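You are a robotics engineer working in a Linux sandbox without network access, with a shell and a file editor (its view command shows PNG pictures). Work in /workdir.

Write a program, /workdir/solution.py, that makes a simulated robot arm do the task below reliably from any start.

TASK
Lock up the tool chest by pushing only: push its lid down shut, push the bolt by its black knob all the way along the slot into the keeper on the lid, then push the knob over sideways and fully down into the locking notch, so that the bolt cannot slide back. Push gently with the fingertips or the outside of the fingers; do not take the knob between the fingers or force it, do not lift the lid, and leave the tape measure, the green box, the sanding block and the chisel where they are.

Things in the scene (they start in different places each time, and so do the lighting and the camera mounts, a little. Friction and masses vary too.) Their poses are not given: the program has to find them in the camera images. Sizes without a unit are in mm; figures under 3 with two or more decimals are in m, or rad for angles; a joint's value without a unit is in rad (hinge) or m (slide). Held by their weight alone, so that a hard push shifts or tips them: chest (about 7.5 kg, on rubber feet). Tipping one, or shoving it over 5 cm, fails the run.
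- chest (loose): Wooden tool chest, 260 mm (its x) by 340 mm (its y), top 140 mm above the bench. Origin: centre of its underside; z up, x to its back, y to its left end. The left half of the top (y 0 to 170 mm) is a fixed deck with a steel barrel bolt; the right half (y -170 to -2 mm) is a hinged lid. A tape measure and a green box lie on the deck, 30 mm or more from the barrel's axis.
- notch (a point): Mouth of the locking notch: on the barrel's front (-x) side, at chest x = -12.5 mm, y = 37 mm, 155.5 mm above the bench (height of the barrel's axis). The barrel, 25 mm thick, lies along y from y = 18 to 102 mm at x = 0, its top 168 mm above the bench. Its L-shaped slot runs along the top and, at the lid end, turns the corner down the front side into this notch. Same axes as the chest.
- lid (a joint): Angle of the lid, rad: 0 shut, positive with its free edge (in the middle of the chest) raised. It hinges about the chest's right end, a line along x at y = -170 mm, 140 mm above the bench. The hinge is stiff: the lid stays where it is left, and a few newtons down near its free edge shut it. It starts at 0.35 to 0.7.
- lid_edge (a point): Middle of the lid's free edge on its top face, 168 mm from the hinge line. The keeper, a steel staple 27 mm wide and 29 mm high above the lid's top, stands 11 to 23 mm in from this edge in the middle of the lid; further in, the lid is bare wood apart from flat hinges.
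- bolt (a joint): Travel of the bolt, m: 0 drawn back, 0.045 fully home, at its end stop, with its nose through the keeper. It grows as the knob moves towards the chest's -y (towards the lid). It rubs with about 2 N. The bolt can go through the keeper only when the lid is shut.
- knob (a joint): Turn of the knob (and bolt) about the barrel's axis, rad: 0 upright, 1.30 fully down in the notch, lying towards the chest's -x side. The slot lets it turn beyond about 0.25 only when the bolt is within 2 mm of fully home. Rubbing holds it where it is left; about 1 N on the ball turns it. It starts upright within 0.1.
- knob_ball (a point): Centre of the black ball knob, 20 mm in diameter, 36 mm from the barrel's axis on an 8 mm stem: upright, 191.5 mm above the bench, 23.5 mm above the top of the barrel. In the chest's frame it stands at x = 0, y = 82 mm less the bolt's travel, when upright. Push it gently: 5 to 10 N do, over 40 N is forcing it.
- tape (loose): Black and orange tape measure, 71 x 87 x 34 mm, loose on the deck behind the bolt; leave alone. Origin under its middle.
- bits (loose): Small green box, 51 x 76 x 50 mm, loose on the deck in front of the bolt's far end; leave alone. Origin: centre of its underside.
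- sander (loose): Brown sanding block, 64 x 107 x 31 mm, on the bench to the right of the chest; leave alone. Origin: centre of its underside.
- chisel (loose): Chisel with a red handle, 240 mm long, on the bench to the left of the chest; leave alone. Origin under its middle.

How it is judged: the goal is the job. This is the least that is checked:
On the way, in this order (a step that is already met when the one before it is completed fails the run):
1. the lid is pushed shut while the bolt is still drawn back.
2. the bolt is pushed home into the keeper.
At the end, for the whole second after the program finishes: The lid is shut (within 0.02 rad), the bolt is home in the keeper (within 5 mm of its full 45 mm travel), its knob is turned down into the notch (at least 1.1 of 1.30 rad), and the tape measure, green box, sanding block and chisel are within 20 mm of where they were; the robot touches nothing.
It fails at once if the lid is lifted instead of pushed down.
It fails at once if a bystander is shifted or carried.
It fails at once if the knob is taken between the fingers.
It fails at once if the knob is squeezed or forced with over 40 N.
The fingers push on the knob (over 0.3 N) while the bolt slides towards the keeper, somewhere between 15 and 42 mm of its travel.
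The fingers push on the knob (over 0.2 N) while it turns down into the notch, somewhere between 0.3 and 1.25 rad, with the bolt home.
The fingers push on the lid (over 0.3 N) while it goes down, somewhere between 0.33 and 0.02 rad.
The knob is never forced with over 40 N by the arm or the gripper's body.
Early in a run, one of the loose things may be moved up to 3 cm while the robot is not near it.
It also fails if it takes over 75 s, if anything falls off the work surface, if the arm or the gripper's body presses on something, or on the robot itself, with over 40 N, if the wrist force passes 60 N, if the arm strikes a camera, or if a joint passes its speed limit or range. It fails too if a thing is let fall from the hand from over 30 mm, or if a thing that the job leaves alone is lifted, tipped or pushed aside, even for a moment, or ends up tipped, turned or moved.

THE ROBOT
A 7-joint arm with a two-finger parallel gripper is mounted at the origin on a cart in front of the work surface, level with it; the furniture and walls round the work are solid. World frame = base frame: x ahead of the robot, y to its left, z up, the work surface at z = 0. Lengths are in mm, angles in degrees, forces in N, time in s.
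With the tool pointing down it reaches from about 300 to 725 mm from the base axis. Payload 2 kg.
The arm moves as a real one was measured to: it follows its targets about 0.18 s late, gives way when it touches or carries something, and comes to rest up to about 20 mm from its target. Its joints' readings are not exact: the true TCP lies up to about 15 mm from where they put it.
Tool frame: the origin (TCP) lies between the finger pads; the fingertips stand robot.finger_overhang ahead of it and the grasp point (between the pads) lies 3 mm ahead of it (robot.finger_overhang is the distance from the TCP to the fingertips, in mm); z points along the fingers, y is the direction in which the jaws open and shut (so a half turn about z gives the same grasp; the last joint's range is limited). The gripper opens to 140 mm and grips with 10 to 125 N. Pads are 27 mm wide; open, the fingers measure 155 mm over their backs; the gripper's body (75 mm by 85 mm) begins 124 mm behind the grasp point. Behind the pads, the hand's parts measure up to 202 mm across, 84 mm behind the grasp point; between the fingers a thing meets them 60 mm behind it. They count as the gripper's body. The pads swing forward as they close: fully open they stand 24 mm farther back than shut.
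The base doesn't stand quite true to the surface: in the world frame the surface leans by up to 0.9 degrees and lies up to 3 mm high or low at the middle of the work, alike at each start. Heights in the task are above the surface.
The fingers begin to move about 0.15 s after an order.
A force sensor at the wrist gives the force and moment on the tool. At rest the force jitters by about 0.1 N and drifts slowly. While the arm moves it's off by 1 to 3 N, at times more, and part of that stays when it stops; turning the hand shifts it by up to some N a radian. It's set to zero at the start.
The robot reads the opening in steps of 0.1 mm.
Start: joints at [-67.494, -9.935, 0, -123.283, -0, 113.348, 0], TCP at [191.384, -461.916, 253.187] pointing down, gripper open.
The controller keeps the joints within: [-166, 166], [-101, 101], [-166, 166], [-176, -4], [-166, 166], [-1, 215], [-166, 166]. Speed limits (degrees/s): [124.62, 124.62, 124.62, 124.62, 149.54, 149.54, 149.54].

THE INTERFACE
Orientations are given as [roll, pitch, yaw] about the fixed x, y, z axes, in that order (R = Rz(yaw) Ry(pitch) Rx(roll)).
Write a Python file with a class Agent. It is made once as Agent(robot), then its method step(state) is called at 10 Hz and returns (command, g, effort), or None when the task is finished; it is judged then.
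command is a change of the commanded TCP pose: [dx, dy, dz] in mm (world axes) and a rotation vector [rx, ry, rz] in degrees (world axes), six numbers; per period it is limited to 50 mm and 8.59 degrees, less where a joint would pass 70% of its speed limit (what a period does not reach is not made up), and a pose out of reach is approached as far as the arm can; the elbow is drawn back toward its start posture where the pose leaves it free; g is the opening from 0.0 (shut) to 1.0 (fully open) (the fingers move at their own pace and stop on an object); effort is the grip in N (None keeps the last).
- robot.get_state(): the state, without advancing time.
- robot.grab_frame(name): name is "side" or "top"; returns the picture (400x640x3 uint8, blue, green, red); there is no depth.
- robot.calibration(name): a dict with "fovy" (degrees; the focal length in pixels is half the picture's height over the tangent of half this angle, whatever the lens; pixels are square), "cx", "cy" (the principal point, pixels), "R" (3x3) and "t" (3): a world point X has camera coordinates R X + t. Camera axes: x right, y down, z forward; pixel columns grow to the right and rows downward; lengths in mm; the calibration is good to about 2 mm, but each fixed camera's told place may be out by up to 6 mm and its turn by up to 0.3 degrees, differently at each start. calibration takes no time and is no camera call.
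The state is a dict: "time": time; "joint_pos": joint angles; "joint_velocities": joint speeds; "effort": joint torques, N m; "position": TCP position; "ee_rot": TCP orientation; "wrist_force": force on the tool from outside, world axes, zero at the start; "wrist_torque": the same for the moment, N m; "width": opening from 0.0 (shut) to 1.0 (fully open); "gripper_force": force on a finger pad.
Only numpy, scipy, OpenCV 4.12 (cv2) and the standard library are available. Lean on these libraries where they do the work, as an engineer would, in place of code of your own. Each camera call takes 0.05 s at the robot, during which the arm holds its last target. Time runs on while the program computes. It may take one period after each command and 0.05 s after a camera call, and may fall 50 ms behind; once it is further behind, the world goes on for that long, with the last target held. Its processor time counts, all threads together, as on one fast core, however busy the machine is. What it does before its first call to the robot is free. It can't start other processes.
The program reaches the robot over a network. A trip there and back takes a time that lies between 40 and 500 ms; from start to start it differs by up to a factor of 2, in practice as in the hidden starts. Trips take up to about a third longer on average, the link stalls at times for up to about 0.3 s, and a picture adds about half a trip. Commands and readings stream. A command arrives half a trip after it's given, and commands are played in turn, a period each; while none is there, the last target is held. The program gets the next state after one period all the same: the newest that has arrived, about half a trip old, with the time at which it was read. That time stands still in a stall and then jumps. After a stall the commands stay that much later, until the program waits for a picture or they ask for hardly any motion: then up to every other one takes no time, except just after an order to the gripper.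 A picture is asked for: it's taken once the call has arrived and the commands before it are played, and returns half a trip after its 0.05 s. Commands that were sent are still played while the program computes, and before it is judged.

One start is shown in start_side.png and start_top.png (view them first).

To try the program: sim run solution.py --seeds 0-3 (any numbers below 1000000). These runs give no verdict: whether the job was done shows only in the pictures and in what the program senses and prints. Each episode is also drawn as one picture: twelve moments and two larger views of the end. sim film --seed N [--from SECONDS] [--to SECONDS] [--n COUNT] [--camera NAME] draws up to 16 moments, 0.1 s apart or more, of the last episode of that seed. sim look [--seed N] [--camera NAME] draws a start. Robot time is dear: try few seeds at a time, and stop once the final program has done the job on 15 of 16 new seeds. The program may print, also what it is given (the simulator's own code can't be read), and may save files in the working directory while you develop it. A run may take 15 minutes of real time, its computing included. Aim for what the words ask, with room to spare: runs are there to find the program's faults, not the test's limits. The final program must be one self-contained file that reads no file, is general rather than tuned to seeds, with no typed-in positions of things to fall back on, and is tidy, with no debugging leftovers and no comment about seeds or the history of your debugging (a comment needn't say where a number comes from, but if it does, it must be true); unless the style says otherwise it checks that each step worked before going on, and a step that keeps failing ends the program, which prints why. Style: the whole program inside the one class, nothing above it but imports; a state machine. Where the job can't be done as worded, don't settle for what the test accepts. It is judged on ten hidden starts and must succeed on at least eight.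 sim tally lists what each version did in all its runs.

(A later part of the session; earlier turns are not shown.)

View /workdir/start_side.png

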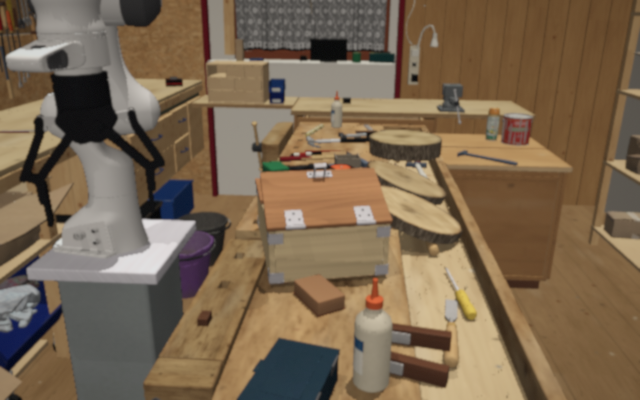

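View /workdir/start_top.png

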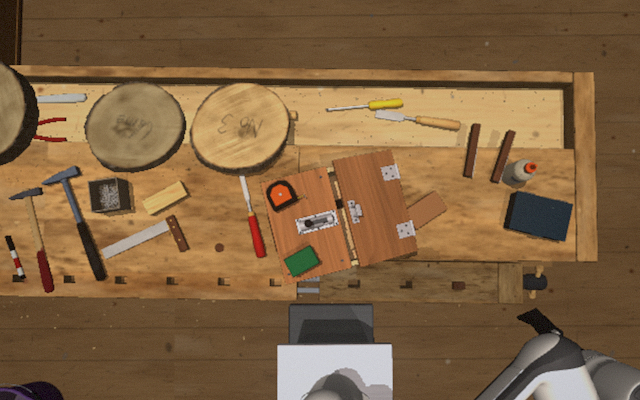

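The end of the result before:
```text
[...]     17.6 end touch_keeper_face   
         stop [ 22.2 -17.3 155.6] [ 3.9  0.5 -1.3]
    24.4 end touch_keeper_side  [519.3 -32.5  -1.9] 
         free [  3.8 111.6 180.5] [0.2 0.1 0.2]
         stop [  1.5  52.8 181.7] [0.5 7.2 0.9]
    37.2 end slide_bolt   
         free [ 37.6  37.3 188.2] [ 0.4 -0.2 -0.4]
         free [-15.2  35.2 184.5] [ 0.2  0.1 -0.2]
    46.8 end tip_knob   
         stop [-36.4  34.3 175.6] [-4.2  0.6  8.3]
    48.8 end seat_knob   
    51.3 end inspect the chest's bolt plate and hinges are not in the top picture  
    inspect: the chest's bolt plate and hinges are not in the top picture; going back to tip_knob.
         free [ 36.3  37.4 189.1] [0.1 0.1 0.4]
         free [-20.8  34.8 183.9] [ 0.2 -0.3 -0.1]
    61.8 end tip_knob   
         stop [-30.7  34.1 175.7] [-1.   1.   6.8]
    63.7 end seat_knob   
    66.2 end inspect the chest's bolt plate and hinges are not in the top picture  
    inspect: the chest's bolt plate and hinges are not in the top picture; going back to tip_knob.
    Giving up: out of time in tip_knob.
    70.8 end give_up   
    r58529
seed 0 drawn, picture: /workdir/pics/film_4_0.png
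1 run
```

```bash
cd /workdir; cat > lg.py <<'E'
import pickle,sys,numpy as np,cv2
np.set_printoptions(precision=1,suppress=True,linewidth=200)
D=pickle.load(open('d/%s.pkl'%sys.argv[1],'rb'));o,ax=D['o'],D['ax']
a,b,k=float(sys.argv[2]),float(sys.argv[3]),int(sys.argv[4])
for s,t,tg,tip,f,tr in D['log'][::k]:
    if a<=t<=b: print(s[-8:],'%.1f'%t,(tg-o)@ax,(tip-o)@ax,f@ax,tr@ax)
I=D['ims'];cv2.imwrite('d/v.png',cv2.resize(np.vstack([[i for n,i in I if n=='top'][-1],I[-1][1]]),None,fx=2,fy=2,interpolation=cv2.INTER_CUBIC))
E
python3 lg.py r58529 3 52 3
```

View /workdir/d/v.png

```text
approach 3.1 [ 69.8 -72.1 301.9] [ -20.7 -104.2  302. ] [-9.6 -1.9 -0.1] [-0.3 -6.6  2.7]
approach 3.4 [ 69.8 -72.1 301.9] [ 42.3 -83.2 301.6] [-11.   -2.3  -0.2] [-0.4 -6.6  2.9]
approach 3.7 [ 69.8 -72.1 301.9] [ 73.9 -73.8 298.3] [-9.8 -2.1 -0.8] [-1.3 -6.   4.1]
shut_lid 4.2 [ 69.8 -72.1 289.1] [ 72.3 -79.3 301.1] [-9.9 -2.  -0.2] [-2.8 -2.9  4.6]
shut_lid 4.5 [ 69.8 -72.1 269.8] [ 72.  -79.1 300.2] [-9.9 -2.1  0.3] [-4.   0.7  4.6]
shut_lid 4.8 [ 69.8 -72.1 253.6] [ 65.4 -74.  283.4] [-10.3  -2.7  -0.1] [-2.7  2.6  4.6]
shut_lid 5.2 [ 69.8 -72.1 243.6] [ 65.  -72.  263.2] [-10.9  -2.1  -0.6] [-0.4  2.9  4.6]
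shut_lid 5.5 [ 69.8 -72.1 233.6] [ 65.2 -71.3 253.1] [-10.3  -2.2   0.3] [2.  2.5 4.6]
shut_lid 5.8 [ 69.8 -70.6 223.8] [ 66.9 -71.6 243.9] [-10.1  -2.5   0.2] [3.9 2.2 4.6]
shut_lid 6.0 [ 69.8 -66.3 214.3] [ 69.1 -71.9 233.7] [-10.   -2.5   0.2] [4.6 2.1 4.6]
shut_lid 6.3 [ 69.8 -61.9 204.8] [ 70.9 -68.2 223.6] [-10.1  -2.2   0.5] [4.3 1.4 4.2]
shut_lid 6.7 [ 69.8 -57.6 195.3] [ 71.4 -64.2 213.9] [-10.   -2.4  -0.1] [3.5 0.4 3.8]
shut_lid 6.9 [ 69.8 -53.3 185.8] [ 70.9 -61.3 204. ] [-10.2  -2.1   0.2] [2.8 0.1 3.6]
shut_lid 7.2 [ 69.8 -48.9 176.3] [ 70.9 -57.7 196.3] [-10.8  -1.9   1.8] [ 2.3 -0.   3.6]
shut_lid 7.5 [ 69.8 -46.  168. ] [ 70.9 -53.4 186.4] [-10.2  -1.9   1.9] [ 1.7 -0.2  3.5]
shut_lid 7.8 [ 69.8 -45.9 162.1] [ 70.9 -50.1 177.2] [-9.9 -2.2  1.7] [ 1.1 -0.   3.5]
shut_lid 8.2 [ 69.8 -45.7 156.3] [ 70.8 -48.5 171.3] [-9.8 -1.8  1.8] [0.6 0.8 3.5]
shut_lid 8.4 [ 69.8 -45.6 150.4] [ 70.8 -47.3 166.5] [-9.5 -1.8  2. ] [0.  1.7 3.6]
shut_lid 8.8 [ 69.8 -45.4 144.6] [ 70.8 -46.3 161.4] [-8.9 -2.   1.4] [-0.5  2.   3.6]
shut_lid 9.1 [ 69.8 -45.3 138.7] [ 70.7 -45.4 155.7] [-9.3 -2.2  1.4] [-1.   2.   3.6]
shut_lid 9.3 [ 69.8 -45.1 132.9] [ 70.7 -44.7 149.8] [-8.5 -2.   1.5] [-1.4  1.7  3.6]
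shut_lid 9.6 [ 69.8 -45.  127. ] [ 70.2 -44.5 144.1] [-8.6 -2.3  1.6] [-1.8  1.2  3.6]
shut_lid 9.9 [ 69.8 -44.8 121.2] [ 70.1 -44.6 140.3] [-10.4  -0.8   6.4] [-2.   0.8  3.5]
shut_lid 10.2 [ 69.8 -44.7 115.3] [ 70.1 -44.6 140.2] [-10.8  -0.6   9.1] [-2.1  0.5  3.5]
shut_lid 10.6 [ 70.1 -44.6 148. ] [ 70.1 -44.6 140. ] [-11.5   0.1  12.9] [-2.2  0.3  3.5]
shut_lid 10.8 [ 70.1 -44.6 156. ] [ 70.3 -44.7 140.6] [-10.6  -0.7   1. ] [-2.2  0.3  3.5]
shut_lid 11.2 [ 70.1 -44.6 156. ] [ 72.5 -49.5 150.5] [-10.4  -2.2  -0.3] [-3.   2.   3.5]
per_face 11.7 [ 61.9 -56.6 155. ] [ 73.  -48.2 152.4] [-10.   -2.   -0.2] [-4.5  1.8  5.2]
per_face 12.0 [ 37.4 -56.6 155. ] [ 68.8 -56.5 152.5] [-9.8 -2.1 -0.3] [-5.1  1.7  6.6]
per_face 12.3 [ 12.9 -56.6 155. ] [ 54.9 -62.6 154.2] [-9.7 -1.9 -0.3] [-5.   4.2  7.4]
per_face 12.6 [  4.8 -56.6 155. ] [ 27.7 -60.4 157.2] [-9.9 -1.6 -0.1] [-5.1  6.7  6.8]
per_face 12.9 [  4.8 -56.6 155. ] [  5.4 -54.9 159.3] [-10.6  -2.1   0. ] [-5.1  6.8  5. ]
per_face 13.2 [  4.8 -56.6 155. ] [  1.5 -52.6 158.2] [-9.8 -2.   0.1] [-3.8  5.1  3. ]
per_face 13.5 [  4.8 -56.6 155. ] [  0.6 -52.1 157.3] [-10.3  -1.8   0.1] [-1.7  2.8  1.7]
per_face 13.8 [  4.8 -56.6 155. ] [  0.6 -52.1 157.3] [-10.3  -2.    0. ] [0.4 0.5 0.6]
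per_face 14.1 [  4.8 -56.6 155. ] [  0.7 -53.2 157.4] [-10.3  -1.9   0.1] [ 2.5 -1.4 -0.6]
per_face 14.4 [  4.8 -56.6 155. ] [  1.2 -54.4 155.8] [-10.2  -2.1  -0.1] [ 4.4 -2.7 -1.4]
per_face 14.7 [  4.8 -52.2 155. ] [  1.7 -55.1 153.6] [-10.1  -2.   -0. ] [ 6.1 -2.7 -1. ]
per_face 15.0 [  4.8 -47.8 155. ] [  1.8 -55.2 153. ] [-9.8 -2.1  0. ] [ 7.6 -2.7  0. ]
per_face 15.3 [  4.8 -43.4 155. ] [  3.1 -52.9 153. ] [-10.   -2.1   0. ] [ 8.8 -2.7  1. ]
per_face 15.6 [  4.8 -39.  155. ] [  5.1 -49.6 153. ] [-10.3  -2.4   0.1] [ 8.9 -2.7  2. ]
per_face 15.9 [  4.8 -34.6 155. ] [  6.8 -46.5 153. ] [-9.9 -2.3 -0.1] [ 8.2 -2.7  3. ]
per_face 16.2 [  4.8 -30.2 155. ] [  8.6 -43.4 153. ] [-9.8 -2.3 -0.1] [ 6.5 -2.7  4.1]
per_face 16.5 [  4.8 -25.8 155. ] [ 10.2 -40.7 153.3] [-10.1  -2.4  -0.1] [ 4.1 -2.7  5. ]
per_face 16.8 [  4.8 -21.4 155. ] [ 11.9 -38.6 155.3] [-10.2  -2.5  -0.5] [ 0.7 -2.7  5.2]
per_face 17.1 [  4.8 -17.  155. ] [  9.8 -34.7 156.1] [-10.   -2.4   0.5] [-2.4 -2.7  4.8]
per_face 17.4 [  4.8 -12.7 155. ] [  8.1 -32.6 156.3] [-8.1 -5.3 -1.3] [-4.2 -2.7  4.1]
per_side 17.7 [  8.1 -47.  155. ] [  8.1 -32.4 156.3] [-7.8 -6.5 -2. ] [-4.7 -2.7  3.9]
per_side 18.0 [ 34.9 -47.  155. ] [  6.  -36.4 156.3] [-9.9 -1.   0. ] [-4.4 -2.7  3.8]
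per_side 18.3 [ 61.8 -47.  155. ] [ 10.8 -50.3 158.7] [-10.2  -2.4   0. ] [-2.8 -2.1  2.5]
per_side 18.6 [ 61.8 -47.  155. ] [ 40.2 -53.1 157.3] [-10.5  -1.8   0.2] [-2.8  0.8  0.9]
per_side 18.9 [ 61.8 -40.  155. ] [ 57.7 -52.1 152.1] [-9.6 -2.4 -0.2] [-2.8  3.6  1.4]
per_side 19.2 [ 61.8 -19.  155. ] [ 58.3 -50.8 151.4] [-10.7  -2.8   0.1] [-0.9  5.9  3.2]
per_side 19.5 [ 61.8 -19.  155. ] [ 66.  -32.7 151.1] [-9.9 -2.7 -0.3] [-1.4  6.   5.2]
per_side 19.8 [ 61.8 -19.  155. ] [ 71.  -19.6 153. ] [-10.3  -2.2  -0.1] [-5.6  5.9  6.6]
per_side 20.1 [ 61.8 -19.  155. ] [ 69.8 -19.2 155.5] [-9.8 -2.2 -0.2] [-9.9  6.   6.8]
per_side 20.4 [ 61.8 -19.  155. ] [ 65.6 -18.9 156.3] [-9.9 -2.4  0.1] [-12.6   6.    6.2]
per_side 20.7 [ 55.9 -19.  155. ] [ 60.8 -18.6 156.3] [-9.6 -2.3 -0. ] [-12.6   5.9   5.5]
per_side 21.0 [ 49.9 -19.  155. ] [ 55.9 -18.3 155.6] [-10.   -2.2  -0.1] [-12.6   5.6   5.1]
per_side 21.3 [ 44. -19. 155.] [ 48.9 -18.  155.3] [-9.6 -1.8 -0.3] [-12.6   5.2   4.9]
per_side 21.6 [ 38.1 -19.  155. ] [ 42.  -17.6 155.4] [-9.8 -2.2 -0.4] [-12.6   4.5   4.7]
per_side 21.9 [ 32.2 -19.  155. ] [ 35.4 -17.4 155.5] [-10.   -2.1  -0.2] [-12.6   3.7   4.5]
per_side 22.2 [ 26.3 -19.  155. ] [ 28.7 -17.2 155.5] [-9.6 -1.9 -0.2] [-12.6   2.8   4.3]
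per_side 22.5 [ 33.7 -17.9 155.4] [ 27.  -17.3 155.6] [-6.2 -1.7 -1.7] [-12.6   2.3   4.1]
per_side 22.8 [ 47. -19. 155.] [ 27.  -17.3 155.7] [-5.6 -1.8 -2.9] [-12.6   2.3   4. ]
per_side 23.1 [ 47. -19. 155.] [ 28.  -17.6 156.1] [-10.1  -1.9  -0.1] [-12.6   2.3   3.9]
per_side 23.4 [ 47. -19. 155.] [ 29.6 -18.4 157.1] [-10.1  -1.7  -0.4] [-8.7  2.9  3. ]
per_side 23.7 [ 47. -19. 155.] [ 30.5 -18.5 156.7] [-10.7  -2.1   0. ] [-3.8  4.1  2. ]
per_side 24.0 [ 47. -19. 155.] [ 35.1 -17.6 155.7] [-10.2  -2.   -0.2] [0.8 4.6 1.4]
per_side 24.1 [ 47. -19. 155.] [ 36.2 -17.4 155.4] [-10.2  -2.   -0.5] [2.2 4.4 1.4]
ide_bolt 24.6 [ 47. -19. 190.] [ 43.5 -17.3 154.2] [-9.9 -2.   0.4] [4.5 3.5 1.7]
ide_bolt 24.9 [ 47. -19. 225.] [ 49.3 -19.6 165.3] [-10.   -1.8  -1. ] [4.5 3.3 1.9]
ide_bolt 25.2 [ 47. -19. 225.] [ 54.6 -22.2 199.5] [-10.   -2.4  -0.4] [1.4 4.5 1.8]
ide_bolt 25.5 [ 38.5   4.9 225. ] [ 54.6 -22.2 222.6] [-10.2  -1.9   0.3] [-2.4  6.1  1.8]
ide_bolt 25.8 [ 25.6  40.8 225. ] [ 53.1 -18.1 222.2] [-9.9 -3.2 -0.2] [-5.8  6.9  3. ]
ide_bolt 26.1 [ 12.8  76.6 225. ] [ 41.7  18.4 222.5] [-10.2  -2.7   0. ] [-9.3  5.7  4.7]
ide_bolt 26.4 [  0.  112.5 225. ] [ 24.   55.6 226.7] [-10.7  -3.   -0.2] [-11.9   4.9   4.5]
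ide_bolt 26.7 [  0.  112.5 225. ] [  5.7  92.  228. ] [-10.   -1.8  -0. ] [-11.8   4.8   3. ]
ide_bolt 26.9 [  0.  112.5 225. ] [ -5.  112.  228.3] [-10.3  -1.3  -0.2] [-9.8  5.2  1.4]
ide_bolt 27.3 [  0.  112.5 225. ] [ -9.3 113.7 227. ] [-9.8 -2.2 -0.1] [-7.   5.   0.7]
ide_bolt 27.6 [  0.  112.5 225. ] [ -9.4 113.8 226.8] [-9.8 -2.1  0.1] [-2.7  4.6 -0.2]
ide_bolt 27.9 [  0.  112.5 225. ] [ -9.2 114.5 226.9] [-10.   -2.3  -0. ] [ 1.4  3.9 -1.2]
ide_bolt 28.2 [  0.  112.5 225. ] [ -9.  115.6 226. ] [-10.2  -2.2   0. ] [ 5.3  2.8 -2. ]
ide_bolt 28.4 [  0.  112.5 225. ] [ -7.5 115.9 223.8] [-10.4  -1.9   0.5] [ 9.1  1.2 -1.6]
ide_bolt 28.8 [  0.  112.5 217.6] [ -4.2 115.5 221.6] [-10.2  -2.    0.2] [10.7  0.1 -1.6]
ide_bolt 29.1 [  0.  112.5 206.5] [ -0.8 114.6 221.9] [-10.2  -2.1   0.2] [11.7 -1.1 -1.6]
ide_bolt 29.4 [  0.  112.5 195.3] [  2.5 113.7 217.9] [-10.4  -1.9  -0. ] [11.1 -1.9 -1.6]
ide_bolt 29.7 [  0.  112.5 184.2] [  6.9 112.1 208. ] [-10.   -2.2  -0.2] [ 8.3 -2.  -1.6]
ide_bolt 30.0 [  0.  112.5 180.5] [  8.6 111.1 197.5] [-9.8 -1.7 -0. ] [ 4.2 -1.4 -1.6]
ide_bolt 30.1 [  0.  112.5 180.5] [  7.8 111.  191.5] [-10.3  -2.2   0.5] [ 1.5 -0.9 -1.6]
ide_bolt 30.6 [  0.  112.5 180.5] [  2.9 111.7 179.4] [-9.8 -2.1  0.2] [-0.5 -0.4 -1.4]
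ide_bolt 30.9 [ -0.  105.1 180.5] [  1.6 111.9 178. ] [-10.2  -2.1   0.6] [-1.5 -0.4 -0.3]
ide_bolt 31.2 [  0.   97.6 180.5] [  0.8 112.1 177.2] [-9.9 -2.   0.3] [-2.  -0.4  1.2]
ide_bolt 31.5 [  0.   90.2 180.5] [ -0.4 107.3 177.4] [-10.3  -1.9   0.5] [-2.1 -0.4  2.9]
ide_bolt 31.8 [  0.   82.8 180.5] [ -1.6 101.6 178. ] [-9.9 -1.7  0.2] [-1.4 -0.4  4.2]
ide_bolt 32.1 [  0.   77.8 180.5] [ -3.   95.9 178.6] [-9.8 -1.8 -0.1] [-0.7 -0.4  5. ]
ide_bolt 32.4 [  0.   70.4 180.5] [ -4.2  90.1 178.9] [-9.6 -0.  -0.2] [ 1.3 -0.4  5.9]
ide_bolt 32.7 [ -0.   63.  180.5] [ -4.3  89.3 179. ] [-9.5  0.5 -1.5] [ 3.5 -0.4  6.6]
ide_bolt 33.0 [  0.   58.7 180.5] [ -4.7  83.7 180.2] [-9.8  0.1 -2. ] [ 5.9 -0.4  7.1]
ide_bolt 33.3 [ -0.   56.1 180.5] [ -4.5  76.3 181.1] [-10.9   0.6  -1.4] [ 8.2 -0.4  6.8]
ide_bolt 33.6 [ -0.   53.4 180.5] [ -2.7  71.1 181.1] [-10.9   0.3  -1.4] [10.  -0.4  6.5]
ide_bolt 33.9 [  0.   50.8 180.5] [ -0.4  68.3 181.5] [-12.   -0.1  -0.4] [10.5 -0.4  6.1]
ide_bolt 34.2 [ -0.   48.1 180.5] [  1.4  65.3 181.8] [-12.2   0.1  -0.3] [10.1 -0.4  5.4]
ide_bolt 34.5 [ -0.   45.4 180.5] [  2.3  62.4 181.8] [-12.    0.2   0.1] [ 9.  -0.4  4.8]
ide_bolt 34.8 [  0.   42.8 180.5] [  2.2  59.7 181.8] [-11.7   0.5   0.2] [ 7.9 -0.4  4.1]
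ide_bolt 35.1 [  0.   40.1 180.5] [  2.   57.2 181.8] [-11.1  -0.1   0.1] [ 6.8 -0.4  3.4]
ide_bolt 35.4 [ -0.   37.5 180.5] [  1.9  54.7 181.8] [-10.3   0.1   0.1] [ 5.8 -0.4  2.8]
ide_bolt 35.7 [ -0.   34.8 180.5] [  1.8  53.4 181.7] [-10.2   1.5   0.5] [ 4.9 -0.4  2.2]
ide_bolt 36.0 [  0.   32.2 180.5] [  1.7  53.2 181.7] [-10.1   3.    0.8] [ 4.  -0.4  1.5]
ide_bolt 36.3 [ -0.   29.5 180.5] [  1.6  52.9 181.7] [-9.5  4.3  0.9] [ 3.2 -0.4  0.9]
ide_bolt 36.6 [  1.5  64.8 181.7] [  1.5  52.8 181.7] [-9.2  5.4  1.6] [ 3.  -0.4  0.7]
ide_bolt 36.9 [  1.5  64.8 181.7] [  1.5  52.7 181.7] [-9.2  6.3  1.7] [ 3.  -0.4  0.7]
tip_knob 37.2 [  1.5  64.8 192.5] [  5.   62.6 181.7] [-9.9 -2.2  0.2] [ 2.1 -0.4  0.7]
tip_knob 37.5 [  1.5  64.8 225. ] [  6.2  66.1 181.7] [-10.3  -2.7  -0.4] [-0.3 -1.   0.7]
tip_knob 37.8 [  1.5  64.8 225. ] [  8.5  65.4 200.3] [-10.2  -2.1  -0.4] [-3.6 -1.3  0.8]
tip_knob 38.1 [ 19.8  50.9 225. ] [  7.4  66.  222. ] [-10.2  -2.1   0.3] [-6.3 -2.3  1.2]
tip_knob 38.4 [ 38.  37. 225.] [  6.7  62.7 222.6] [-10.3  -1.2  -0.1] [-7.2 -3.6  2.6]
tip_knob 38.7 [ 38.  37. 225.] [ 25.3  41.4 226.5] [-6.8 -0.5 -0.2] [-6.4 -2.4  2.3]
tip_knob 39.0 [ 38.  37. 225.] [ 34.2  35.3 222.5] [-3.8  1.6 -0.1] [-4.8 -1.   3. ]
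tip_knob 39.3 [ 38.  37. 225.] [ 35.3  37.9 223.7] [-1.7  0.9 -0. ] [-3.3 -1.   3.9]
tip_knob 39.6 [ 38.  37. 225.] [ 35.8  38.2 225.3] [-0.3  0.4  0.1] [-2.  -1.7  4. ]
tip_knob 39.9 [ 38.   37.  217.5] [ 37.   37.5 225.7] [-0.2  0.2  0.3] [-1.3 -2.   3.9]
tip_knob 40.2 [ 38.   37.  206.1] [ 37.4  37.3 223.9] [0.3 0.1 0.5] [-1.1 -2.2  3.9]
tip_knob 40.5 [ 38.   37.  194.8] [ 35.7  38.  215.1] [ 0.3 -0.   0.1] [-0.2 -2.6  3.9]
tip_knob 40.8 [ 38.   37.  183.5] [ 34.8  38.4 205.8] [-0.   0.3  0.4] [ 1.5 -3.3  3.9]
tip_knob 41.1 [ 38.   37.  183.5] [ 36.7  37.6 194.7] [-0.3 -0.1  0.6] [ 2.4 -3.7  3.9]
tip_knob 41.4 [ 38.   37.  183.5] [ 37.6  37.3 188.2] [ 0.2 -0.  -0.1] [ 2.7 -3.9  3.8]
tip_knob 41.7 [ 38.   37.  183.5] [ 37.8  37.2 188.2] [-0.   0.3  0.3] [ 2.8 -4.   1.4]
tip_knob 42.0 [ 38.   37.  183.5] [ 38.1  36.8 188. ] [0.1 0.3 0.3] [ 2.8 -4.  -1. ]
tip_knob 42.3 [ 35.8  36.9 183.5] [ 38.6  36.3 185.9] [ 0.1 -0.   0.3] [ 2.7 -3.7 -2.7]
tip_knob 42.6 [ 29.3  36.6 183.5] [ 38.4  36.2 183.5] [-0.1  0.1  0.4] [ 2.7 -3.3 -3. ]
tip_knob 42.9 [ 22.8  36.3 183.5] [ 35.5  35.4 179.8] [0.3 0.3 0.3] [ 2.7 -2.7 -1.9]
tip_knob 43.2 [ 16.3  36.  183.5] [ 31.4  34.7 177.3] [0.4 0.3 0. ] [ 2.6 -1.7  1. ]
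tip_knob 43.5 [  9.8  35.7 183.5] [ 26.1  35.1 179.8] [0.3 0.1 0.2] [ 2.6 -0.9  3.4]
tip_knob 43.8 [  3.3  35.4 183.5] [ 20.5  35.6 183. ] [ 0.7 -0.  -0.4] [ 2.6 -0.5  4.1]
tip_knob 44.1 [ -1.   35.2 183.5] [ 14.7  35.6 184.5] [ 1.1 -0.3 -0.7] [ 2.5 -0.4  4. ]
tip_knob 44.4 [ -7.5  34.9 183.5] [  9.2  35.7 185.1] [ 0.9 -0.5 -0.9] [ 2.5 -0.3  3.3]
tip_knob 44.7 [-14.   34.6 183.5] [  4.7  35.7 184.9] [ 1.2 -0.4 -0.4] [ 2.5 -0.4  2.5]
tip_knob 45.0 [-20.5  34.3 183.5] [ -1.4  35.7 183.7] [ 1.6 -0.7 -1.1] [ 2.6 -0.6  2.1]
tip_knob 45.3 [-27.   34.  183.5] [ -6.5  35.8 181.8] [ 2.3 -0.1 -2.2] [ 2.6 -1.   2.7]
tip_knob 45.6 [-27.   34.  183.5] [-10.8  35.9 180.7] [ 2.3 -0.2 -1.5] [ 2.6 -1.5  4. ]
tip_knob 45.9 [-27.   34.  183.5] [-15.2  35.2 184.5] [0.3 0.1 0.1] [ 1.1 -2.   4.2]
tip_knob 46.2 [-27.   34.  183.5] [-16.5  34.6 185.4] [0.6 0.2 0.1] [-3.6 -2.7  3.2]
tip_knob 46.5 [-27.   34.  183.5] [-18.9  34.2 185. ] [ 1.1  0.6 -0.1] [-8.1 -3.1  2.4]
eat_knob 46.8 [-27.4  34.  182.4] [-24.4  33.3 184.5] [0.9 0.3 0.7] [-10.3  -2.8   2.1]
eat_knob 47.1 [-28.7  34.  179.1] [-29.   33.3 184.1] [0.8 0.4 0.8] [-9.8 -2.5  1.9]
eat_knob 47.4 [-29.9  34.  175.8] [-32.6  34.  182.1] [ 0.5 -0.2  0.8] [-7.9 -2.3  1.2]
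eat_knob 47.7 [-31.1  34.  172.5] [-35.   34.4 179.2] [ 0.3 -0.4  0.9] [-5.2 -2.5  0.2]
eat_knob 48.0 [-32.4  34.  169.2] [-36.6  34.4 176.2] [-0.3 -0.5  1.5] [-2.2 -2.7 -0.9]
eat_knob 48.3 [-33.6  34.  165.8] [-36.5  34.3 176. ] [-1.3  0.   4.9] [ 0.8 -2.9 -2.1]
eat_knob 48.6 [-34.9  34.  162.5] [-36.5  34.3 175.7] [-2.6  0.4  7.5] [ 3.8 -3.1 -3.2]
inspect 48.9 [-36.4  34.3 198.7] [-36.4  34.3 175.6] [-3.5  0.8 10. ] [ 4.8 -3.1 -3.5]
inspect 49.2 [-36.4  34.3 233.4] [-35.5  33.9 177.2] [ 0.   0.5 -0.5] [ 4.6 -3.  -3.5]
inspect 49.5 [-36.4  34.3 245. ] [-27.2  30.2 201.1] [ 0.  -0.2 -0.1] [ 1.3 -1.6 -3.4]
inspect 49.8 [-33.1  53.  245. ] [-27.3  30.2 234.9] [0.3 0.3 1. ] [-2.4  0.1 -3.4]
inspect 50.1 [-23.2 109.1 245. ] [-29.2  31.3 237.9] [ 0.1 -1.1  0.1] [-6.1  1.8 -1. ]
inspect 50.4 [-13.2 165.2 245. ] [-22.3  69.3 238.4] [ 0.3 -0.7 -0.5] [-9.9  2.5  2.5]
inspect 50.7 [ -3.3 221.3 245. ] [-15.2 132.3 243.2] [ 0.4  0.7 -0.3] [-12.7   2.9   4.3]
inspect 51.0 [ -0. 240. 245.] [-10.2 188.7 246.5] [ 0.6  1.8 -0.2] [-13.1   2.9   4.1]
tip_knob 51.3 [  0. 240. 235.] [ -8.9 228.7 245.7] [0.1 1.2 0.2] [-10.8   2.4   3.5]
tip_knob 51.9 [  0. 240. 225.] [ -9.3 238.5 245.5] [-0.2  0.   0.2] [-6.3  2.7  3.2]
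```

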